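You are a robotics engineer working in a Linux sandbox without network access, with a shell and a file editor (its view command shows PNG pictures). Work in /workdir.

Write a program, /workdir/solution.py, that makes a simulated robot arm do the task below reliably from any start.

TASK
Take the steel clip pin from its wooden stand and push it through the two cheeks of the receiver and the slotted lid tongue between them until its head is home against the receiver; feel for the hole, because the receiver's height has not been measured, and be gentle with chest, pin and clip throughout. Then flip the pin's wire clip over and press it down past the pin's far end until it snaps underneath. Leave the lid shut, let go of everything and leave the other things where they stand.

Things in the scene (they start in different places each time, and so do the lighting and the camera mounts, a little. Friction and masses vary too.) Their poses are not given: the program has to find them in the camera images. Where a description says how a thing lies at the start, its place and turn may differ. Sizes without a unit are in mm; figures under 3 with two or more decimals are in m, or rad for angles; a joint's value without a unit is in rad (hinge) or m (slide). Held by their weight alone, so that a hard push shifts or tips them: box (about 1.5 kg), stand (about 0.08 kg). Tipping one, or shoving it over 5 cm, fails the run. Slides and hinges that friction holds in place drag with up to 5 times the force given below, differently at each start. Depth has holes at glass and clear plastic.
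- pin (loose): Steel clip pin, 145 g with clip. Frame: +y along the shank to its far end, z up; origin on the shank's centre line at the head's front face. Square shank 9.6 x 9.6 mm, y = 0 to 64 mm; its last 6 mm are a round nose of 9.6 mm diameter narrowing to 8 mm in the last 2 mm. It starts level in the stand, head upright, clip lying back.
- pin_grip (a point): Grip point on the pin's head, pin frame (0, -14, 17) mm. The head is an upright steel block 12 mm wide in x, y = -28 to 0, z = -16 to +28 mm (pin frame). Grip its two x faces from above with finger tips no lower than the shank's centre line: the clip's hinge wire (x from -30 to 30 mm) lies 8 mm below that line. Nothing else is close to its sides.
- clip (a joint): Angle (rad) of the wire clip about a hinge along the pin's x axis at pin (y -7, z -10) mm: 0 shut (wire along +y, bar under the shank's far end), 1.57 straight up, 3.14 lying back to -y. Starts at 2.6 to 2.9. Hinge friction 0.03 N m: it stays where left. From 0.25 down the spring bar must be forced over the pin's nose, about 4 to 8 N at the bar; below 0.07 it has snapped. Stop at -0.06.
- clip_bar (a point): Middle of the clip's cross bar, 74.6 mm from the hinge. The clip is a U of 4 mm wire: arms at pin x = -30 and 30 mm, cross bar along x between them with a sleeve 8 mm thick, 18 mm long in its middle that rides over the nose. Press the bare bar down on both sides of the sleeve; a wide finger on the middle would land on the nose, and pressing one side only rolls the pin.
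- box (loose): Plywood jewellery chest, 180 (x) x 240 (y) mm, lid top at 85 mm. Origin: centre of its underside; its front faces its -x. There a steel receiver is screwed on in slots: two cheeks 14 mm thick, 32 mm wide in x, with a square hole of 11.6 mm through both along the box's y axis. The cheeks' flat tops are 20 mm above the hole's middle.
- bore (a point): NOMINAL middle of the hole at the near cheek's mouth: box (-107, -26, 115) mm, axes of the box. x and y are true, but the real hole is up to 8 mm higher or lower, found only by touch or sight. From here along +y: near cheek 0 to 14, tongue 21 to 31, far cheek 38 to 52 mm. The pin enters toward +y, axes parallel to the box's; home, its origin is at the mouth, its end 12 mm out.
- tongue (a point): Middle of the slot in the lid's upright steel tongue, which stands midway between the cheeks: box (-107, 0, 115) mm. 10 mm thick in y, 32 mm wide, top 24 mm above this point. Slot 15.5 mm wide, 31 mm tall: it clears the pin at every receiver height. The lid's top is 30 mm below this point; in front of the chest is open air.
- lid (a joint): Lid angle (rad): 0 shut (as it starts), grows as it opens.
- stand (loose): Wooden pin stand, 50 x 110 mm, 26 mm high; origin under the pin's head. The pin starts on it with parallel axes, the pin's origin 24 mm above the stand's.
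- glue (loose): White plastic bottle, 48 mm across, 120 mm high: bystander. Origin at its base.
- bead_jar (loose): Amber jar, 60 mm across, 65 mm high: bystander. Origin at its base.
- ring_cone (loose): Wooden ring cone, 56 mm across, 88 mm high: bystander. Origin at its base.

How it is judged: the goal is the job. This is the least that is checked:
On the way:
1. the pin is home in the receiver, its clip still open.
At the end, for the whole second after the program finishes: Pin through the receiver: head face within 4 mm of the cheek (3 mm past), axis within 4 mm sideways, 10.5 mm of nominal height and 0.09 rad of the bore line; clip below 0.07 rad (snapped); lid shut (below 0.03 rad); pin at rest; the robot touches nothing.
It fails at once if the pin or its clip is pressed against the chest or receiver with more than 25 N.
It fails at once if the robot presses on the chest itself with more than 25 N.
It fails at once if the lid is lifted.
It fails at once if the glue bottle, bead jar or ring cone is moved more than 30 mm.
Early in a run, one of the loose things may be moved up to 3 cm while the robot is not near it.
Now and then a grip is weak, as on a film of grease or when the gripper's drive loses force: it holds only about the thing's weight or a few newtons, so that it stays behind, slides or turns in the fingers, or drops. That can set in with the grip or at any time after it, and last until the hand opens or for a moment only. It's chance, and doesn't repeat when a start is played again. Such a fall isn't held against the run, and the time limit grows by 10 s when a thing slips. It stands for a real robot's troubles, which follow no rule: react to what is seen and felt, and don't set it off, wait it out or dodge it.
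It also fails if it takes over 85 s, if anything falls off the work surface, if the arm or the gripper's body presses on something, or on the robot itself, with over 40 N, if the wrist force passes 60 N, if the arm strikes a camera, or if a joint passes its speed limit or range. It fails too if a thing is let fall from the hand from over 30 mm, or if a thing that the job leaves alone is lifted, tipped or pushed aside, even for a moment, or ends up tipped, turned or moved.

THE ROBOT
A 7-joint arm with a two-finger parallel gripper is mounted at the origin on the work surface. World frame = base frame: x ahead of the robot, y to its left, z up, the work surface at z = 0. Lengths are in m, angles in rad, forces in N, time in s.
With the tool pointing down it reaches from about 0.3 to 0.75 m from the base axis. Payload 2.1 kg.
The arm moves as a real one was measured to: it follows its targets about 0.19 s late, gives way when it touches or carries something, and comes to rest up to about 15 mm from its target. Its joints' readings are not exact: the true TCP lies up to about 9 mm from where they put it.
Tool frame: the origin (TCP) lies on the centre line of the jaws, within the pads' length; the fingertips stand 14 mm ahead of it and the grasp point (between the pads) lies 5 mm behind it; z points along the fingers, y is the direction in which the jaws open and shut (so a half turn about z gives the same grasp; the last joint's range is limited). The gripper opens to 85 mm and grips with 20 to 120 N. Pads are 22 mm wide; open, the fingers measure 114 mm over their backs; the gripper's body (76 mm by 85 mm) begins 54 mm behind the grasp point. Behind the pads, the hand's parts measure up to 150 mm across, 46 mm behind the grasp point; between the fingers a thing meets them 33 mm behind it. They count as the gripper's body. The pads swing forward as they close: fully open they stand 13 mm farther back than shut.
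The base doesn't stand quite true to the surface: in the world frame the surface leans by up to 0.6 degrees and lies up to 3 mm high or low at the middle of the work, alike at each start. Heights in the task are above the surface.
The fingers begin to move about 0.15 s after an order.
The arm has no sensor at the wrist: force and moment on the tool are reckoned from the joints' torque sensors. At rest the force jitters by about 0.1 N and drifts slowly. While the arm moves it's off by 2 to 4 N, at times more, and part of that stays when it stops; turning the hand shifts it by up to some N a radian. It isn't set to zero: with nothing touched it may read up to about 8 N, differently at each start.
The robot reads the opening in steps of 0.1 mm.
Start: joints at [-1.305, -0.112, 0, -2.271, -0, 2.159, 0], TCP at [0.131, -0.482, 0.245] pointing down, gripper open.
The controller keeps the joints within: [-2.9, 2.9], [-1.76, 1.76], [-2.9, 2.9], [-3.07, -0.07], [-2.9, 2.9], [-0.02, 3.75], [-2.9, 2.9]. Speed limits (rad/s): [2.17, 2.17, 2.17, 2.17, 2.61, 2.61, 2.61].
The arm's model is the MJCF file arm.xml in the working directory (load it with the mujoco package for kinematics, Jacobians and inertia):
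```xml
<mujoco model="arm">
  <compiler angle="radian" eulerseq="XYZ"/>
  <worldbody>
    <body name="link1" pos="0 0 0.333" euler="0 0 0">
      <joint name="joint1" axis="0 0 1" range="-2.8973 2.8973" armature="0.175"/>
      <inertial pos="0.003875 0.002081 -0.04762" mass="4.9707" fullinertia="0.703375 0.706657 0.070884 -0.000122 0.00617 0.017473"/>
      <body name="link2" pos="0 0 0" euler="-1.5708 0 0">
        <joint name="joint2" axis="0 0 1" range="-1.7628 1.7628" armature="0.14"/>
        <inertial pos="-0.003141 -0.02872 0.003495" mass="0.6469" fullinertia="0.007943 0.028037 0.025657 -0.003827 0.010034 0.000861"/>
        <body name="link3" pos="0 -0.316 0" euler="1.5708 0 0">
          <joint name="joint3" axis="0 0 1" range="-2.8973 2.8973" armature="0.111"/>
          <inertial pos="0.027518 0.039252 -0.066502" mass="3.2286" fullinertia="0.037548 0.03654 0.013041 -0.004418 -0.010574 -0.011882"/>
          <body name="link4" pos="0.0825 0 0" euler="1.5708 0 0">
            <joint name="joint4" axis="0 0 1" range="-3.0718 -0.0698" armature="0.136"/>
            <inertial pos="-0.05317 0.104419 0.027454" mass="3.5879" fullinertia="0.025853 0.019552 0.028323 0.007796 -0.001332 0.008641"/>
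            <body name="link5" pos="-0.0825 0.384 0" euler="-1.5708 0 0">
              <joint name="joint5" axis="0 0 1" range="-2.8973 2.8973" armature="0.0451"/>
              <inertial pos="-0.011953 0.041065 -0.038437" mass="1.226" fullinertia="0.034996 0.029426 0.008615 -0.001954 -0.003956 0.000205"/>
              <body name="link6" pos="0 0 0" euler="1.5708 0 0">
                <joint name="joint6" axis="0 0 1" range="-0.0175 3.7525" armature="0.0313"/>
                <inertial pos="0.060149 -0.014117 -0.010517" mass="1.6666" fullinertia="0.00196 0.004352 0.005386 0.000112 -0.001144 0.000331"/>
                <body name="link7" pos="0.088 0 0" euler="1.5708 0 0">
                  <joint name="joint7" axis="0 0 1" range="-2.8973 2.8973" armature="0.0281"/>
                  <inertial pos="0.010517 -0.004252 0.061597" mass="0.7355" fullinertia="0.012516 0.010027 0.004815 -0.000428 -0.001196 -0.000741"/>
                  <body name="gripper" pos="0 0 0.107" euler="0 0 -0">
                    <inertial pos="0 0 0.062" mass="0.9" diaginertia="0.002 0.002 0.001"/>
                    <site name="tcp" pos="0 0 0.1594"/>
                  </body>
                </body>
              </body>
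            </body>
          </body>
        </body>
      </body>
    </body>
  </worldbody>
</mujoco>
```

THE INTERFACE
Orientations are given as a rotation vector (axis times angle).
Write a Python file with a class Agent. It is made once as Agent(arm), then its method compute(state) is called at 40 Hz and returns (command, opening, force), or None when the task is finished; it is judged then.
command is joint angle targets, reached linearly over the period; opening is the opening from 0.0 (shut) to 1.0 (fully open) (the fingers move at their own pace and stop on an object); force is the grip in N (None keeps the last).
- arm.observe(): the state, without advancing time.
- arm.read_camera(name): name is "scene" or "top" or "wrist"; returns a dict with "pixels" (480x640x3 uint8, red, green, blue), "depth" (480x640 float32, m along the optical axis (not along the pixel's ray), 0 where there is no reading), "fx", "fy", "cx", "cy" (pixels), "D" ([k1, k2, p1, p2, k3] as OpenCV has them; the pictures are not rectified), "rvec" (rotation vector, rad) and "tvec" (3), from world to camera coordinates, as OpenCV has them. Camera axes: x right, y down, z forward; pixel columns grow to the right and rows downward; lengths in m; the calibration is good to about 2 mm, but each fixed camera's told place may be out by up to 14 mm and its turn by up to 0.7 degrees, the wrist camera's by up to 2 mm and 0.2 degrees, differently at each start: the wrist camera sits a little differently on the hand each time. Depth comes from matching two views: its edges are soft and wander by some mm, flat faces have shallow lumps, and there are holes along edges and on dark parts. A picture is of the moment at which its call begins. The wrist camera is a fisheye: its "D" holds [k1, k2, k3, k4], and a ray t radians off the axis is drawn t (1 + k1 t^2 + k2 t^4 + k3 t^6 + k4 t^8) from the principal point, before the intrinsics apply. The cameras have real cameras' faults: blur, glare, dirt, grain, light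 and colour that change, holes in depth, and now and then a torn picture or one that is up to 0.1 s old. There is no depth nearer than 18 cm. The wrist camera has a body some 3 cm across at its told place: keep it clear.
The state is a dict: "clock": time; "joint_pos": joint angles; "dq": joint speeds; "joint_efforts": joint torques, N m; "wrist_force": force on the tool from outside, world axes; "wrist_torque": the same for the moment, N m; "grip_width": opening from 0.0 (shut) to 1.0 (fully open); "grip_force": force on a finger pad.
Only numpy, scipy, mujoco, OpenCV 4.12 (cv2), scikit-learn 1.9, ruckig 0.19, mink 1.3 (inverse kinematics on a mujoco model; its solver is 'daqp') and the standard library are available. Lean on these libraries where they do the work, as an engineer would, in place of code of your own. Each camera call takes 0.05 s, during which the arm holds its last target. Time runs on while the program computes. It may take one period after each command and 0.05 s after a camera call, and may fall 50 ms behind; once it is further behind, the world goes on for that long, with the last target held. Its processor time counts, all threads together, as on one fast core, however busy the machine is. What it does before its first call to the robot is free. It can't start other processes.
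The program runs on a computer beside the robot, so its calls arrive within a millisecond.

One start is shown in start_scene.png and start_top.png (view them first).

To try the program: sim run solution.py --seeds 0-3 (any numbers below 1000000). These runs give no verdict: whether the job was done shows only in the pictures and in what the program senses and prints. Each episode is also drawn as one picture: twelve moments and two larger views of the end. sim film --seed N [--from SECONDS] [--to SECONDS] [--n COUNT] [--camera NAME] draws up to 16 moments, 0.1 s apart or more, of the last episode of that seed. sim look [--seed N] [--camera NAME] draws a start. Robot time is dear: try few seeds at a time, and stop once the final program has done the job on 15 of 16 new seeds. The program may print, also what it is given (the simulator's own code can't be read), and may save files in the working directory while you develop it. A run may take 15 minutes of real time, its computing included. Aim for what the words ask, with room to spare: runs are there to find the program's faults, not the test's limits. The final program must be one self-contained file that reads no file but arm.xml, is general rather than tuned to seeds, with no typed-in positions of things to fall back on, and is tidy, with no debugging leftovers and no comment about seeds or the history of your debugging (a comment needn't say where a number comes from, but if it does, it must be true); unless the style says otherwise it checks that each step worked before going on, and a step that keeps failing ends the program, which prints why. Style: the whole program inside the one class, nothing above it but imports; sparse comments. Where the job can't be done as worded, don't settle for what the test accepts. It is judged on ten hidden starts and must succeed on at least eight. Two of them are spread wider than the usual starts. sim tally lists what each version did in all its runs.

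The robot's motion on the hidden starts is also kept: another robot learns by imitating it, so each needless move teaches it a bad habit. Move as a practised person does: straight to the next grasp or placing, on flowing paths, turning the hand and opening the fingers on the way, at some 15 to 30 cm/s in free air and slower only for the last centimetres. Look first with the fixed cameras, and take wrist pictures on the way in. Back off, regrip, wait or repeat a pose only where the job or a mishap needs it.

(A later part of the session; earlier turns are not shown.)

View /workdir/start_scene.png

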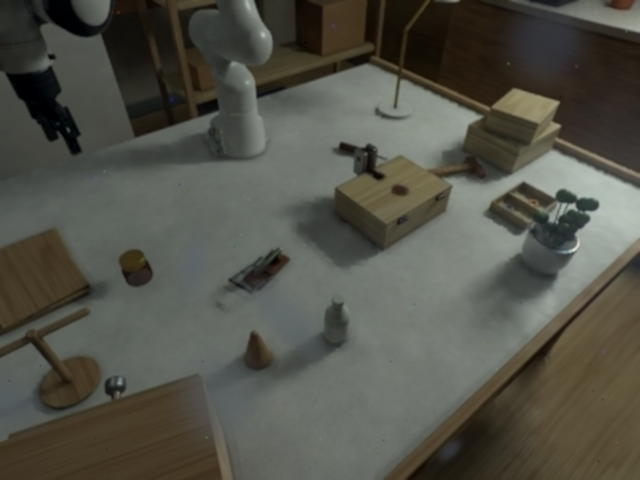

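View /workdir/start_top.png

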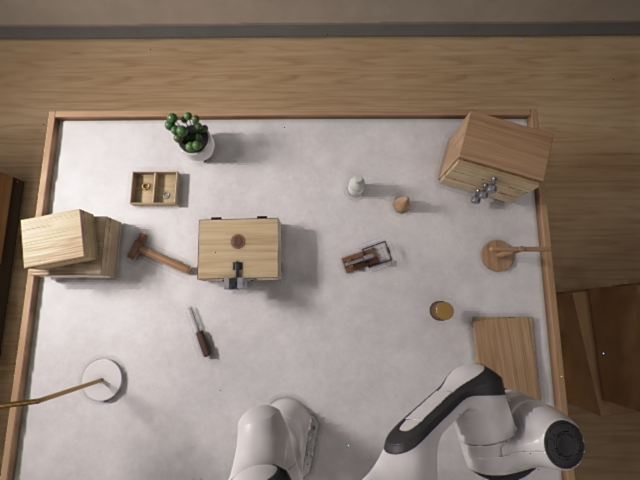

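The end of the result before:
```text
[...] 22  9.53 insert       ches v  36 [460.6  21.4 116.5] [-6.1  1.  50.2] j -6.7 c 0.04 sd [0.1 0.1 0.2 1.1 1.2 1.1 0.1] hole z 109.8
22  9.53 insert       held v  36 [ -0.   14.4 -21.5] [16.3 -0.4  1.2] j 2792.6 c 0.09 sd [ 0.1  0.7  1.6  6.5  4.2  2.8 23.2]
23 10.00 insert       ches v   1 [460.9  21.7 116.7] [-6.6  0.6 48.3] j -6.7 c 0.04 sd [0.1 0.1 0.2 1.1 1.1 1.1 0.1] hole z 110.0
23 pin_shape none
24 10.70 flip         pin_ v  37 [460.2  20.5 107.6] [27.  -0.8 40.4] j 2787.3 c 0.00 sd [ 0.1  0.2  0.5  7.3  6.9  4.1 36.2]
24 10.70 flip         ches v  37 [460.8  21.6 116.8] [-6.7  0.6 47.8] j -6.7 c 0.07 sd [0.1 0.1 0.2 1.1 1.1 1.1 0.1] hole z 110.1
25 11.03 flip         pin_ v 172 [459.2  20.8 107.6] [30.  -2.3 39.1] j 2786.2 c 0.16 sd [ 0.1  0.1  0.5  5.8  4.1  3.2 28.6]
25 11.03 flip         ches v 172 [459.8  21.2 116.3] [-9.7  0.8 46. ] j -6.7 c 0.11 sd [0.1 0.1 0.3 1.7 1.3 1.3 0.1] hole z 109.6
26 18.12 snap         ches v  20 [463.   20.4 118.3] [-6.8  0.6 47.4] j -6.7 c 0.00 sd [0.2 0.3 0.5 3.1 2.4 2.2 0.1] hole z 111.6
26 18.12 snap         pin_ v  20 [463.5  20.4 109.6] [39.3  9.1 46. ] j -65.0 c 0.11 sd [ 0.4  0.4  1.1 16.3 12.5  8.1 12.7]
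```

View /workdir/pics/film_18_3.png

View /workdir/m.png

View /workdir/p.png

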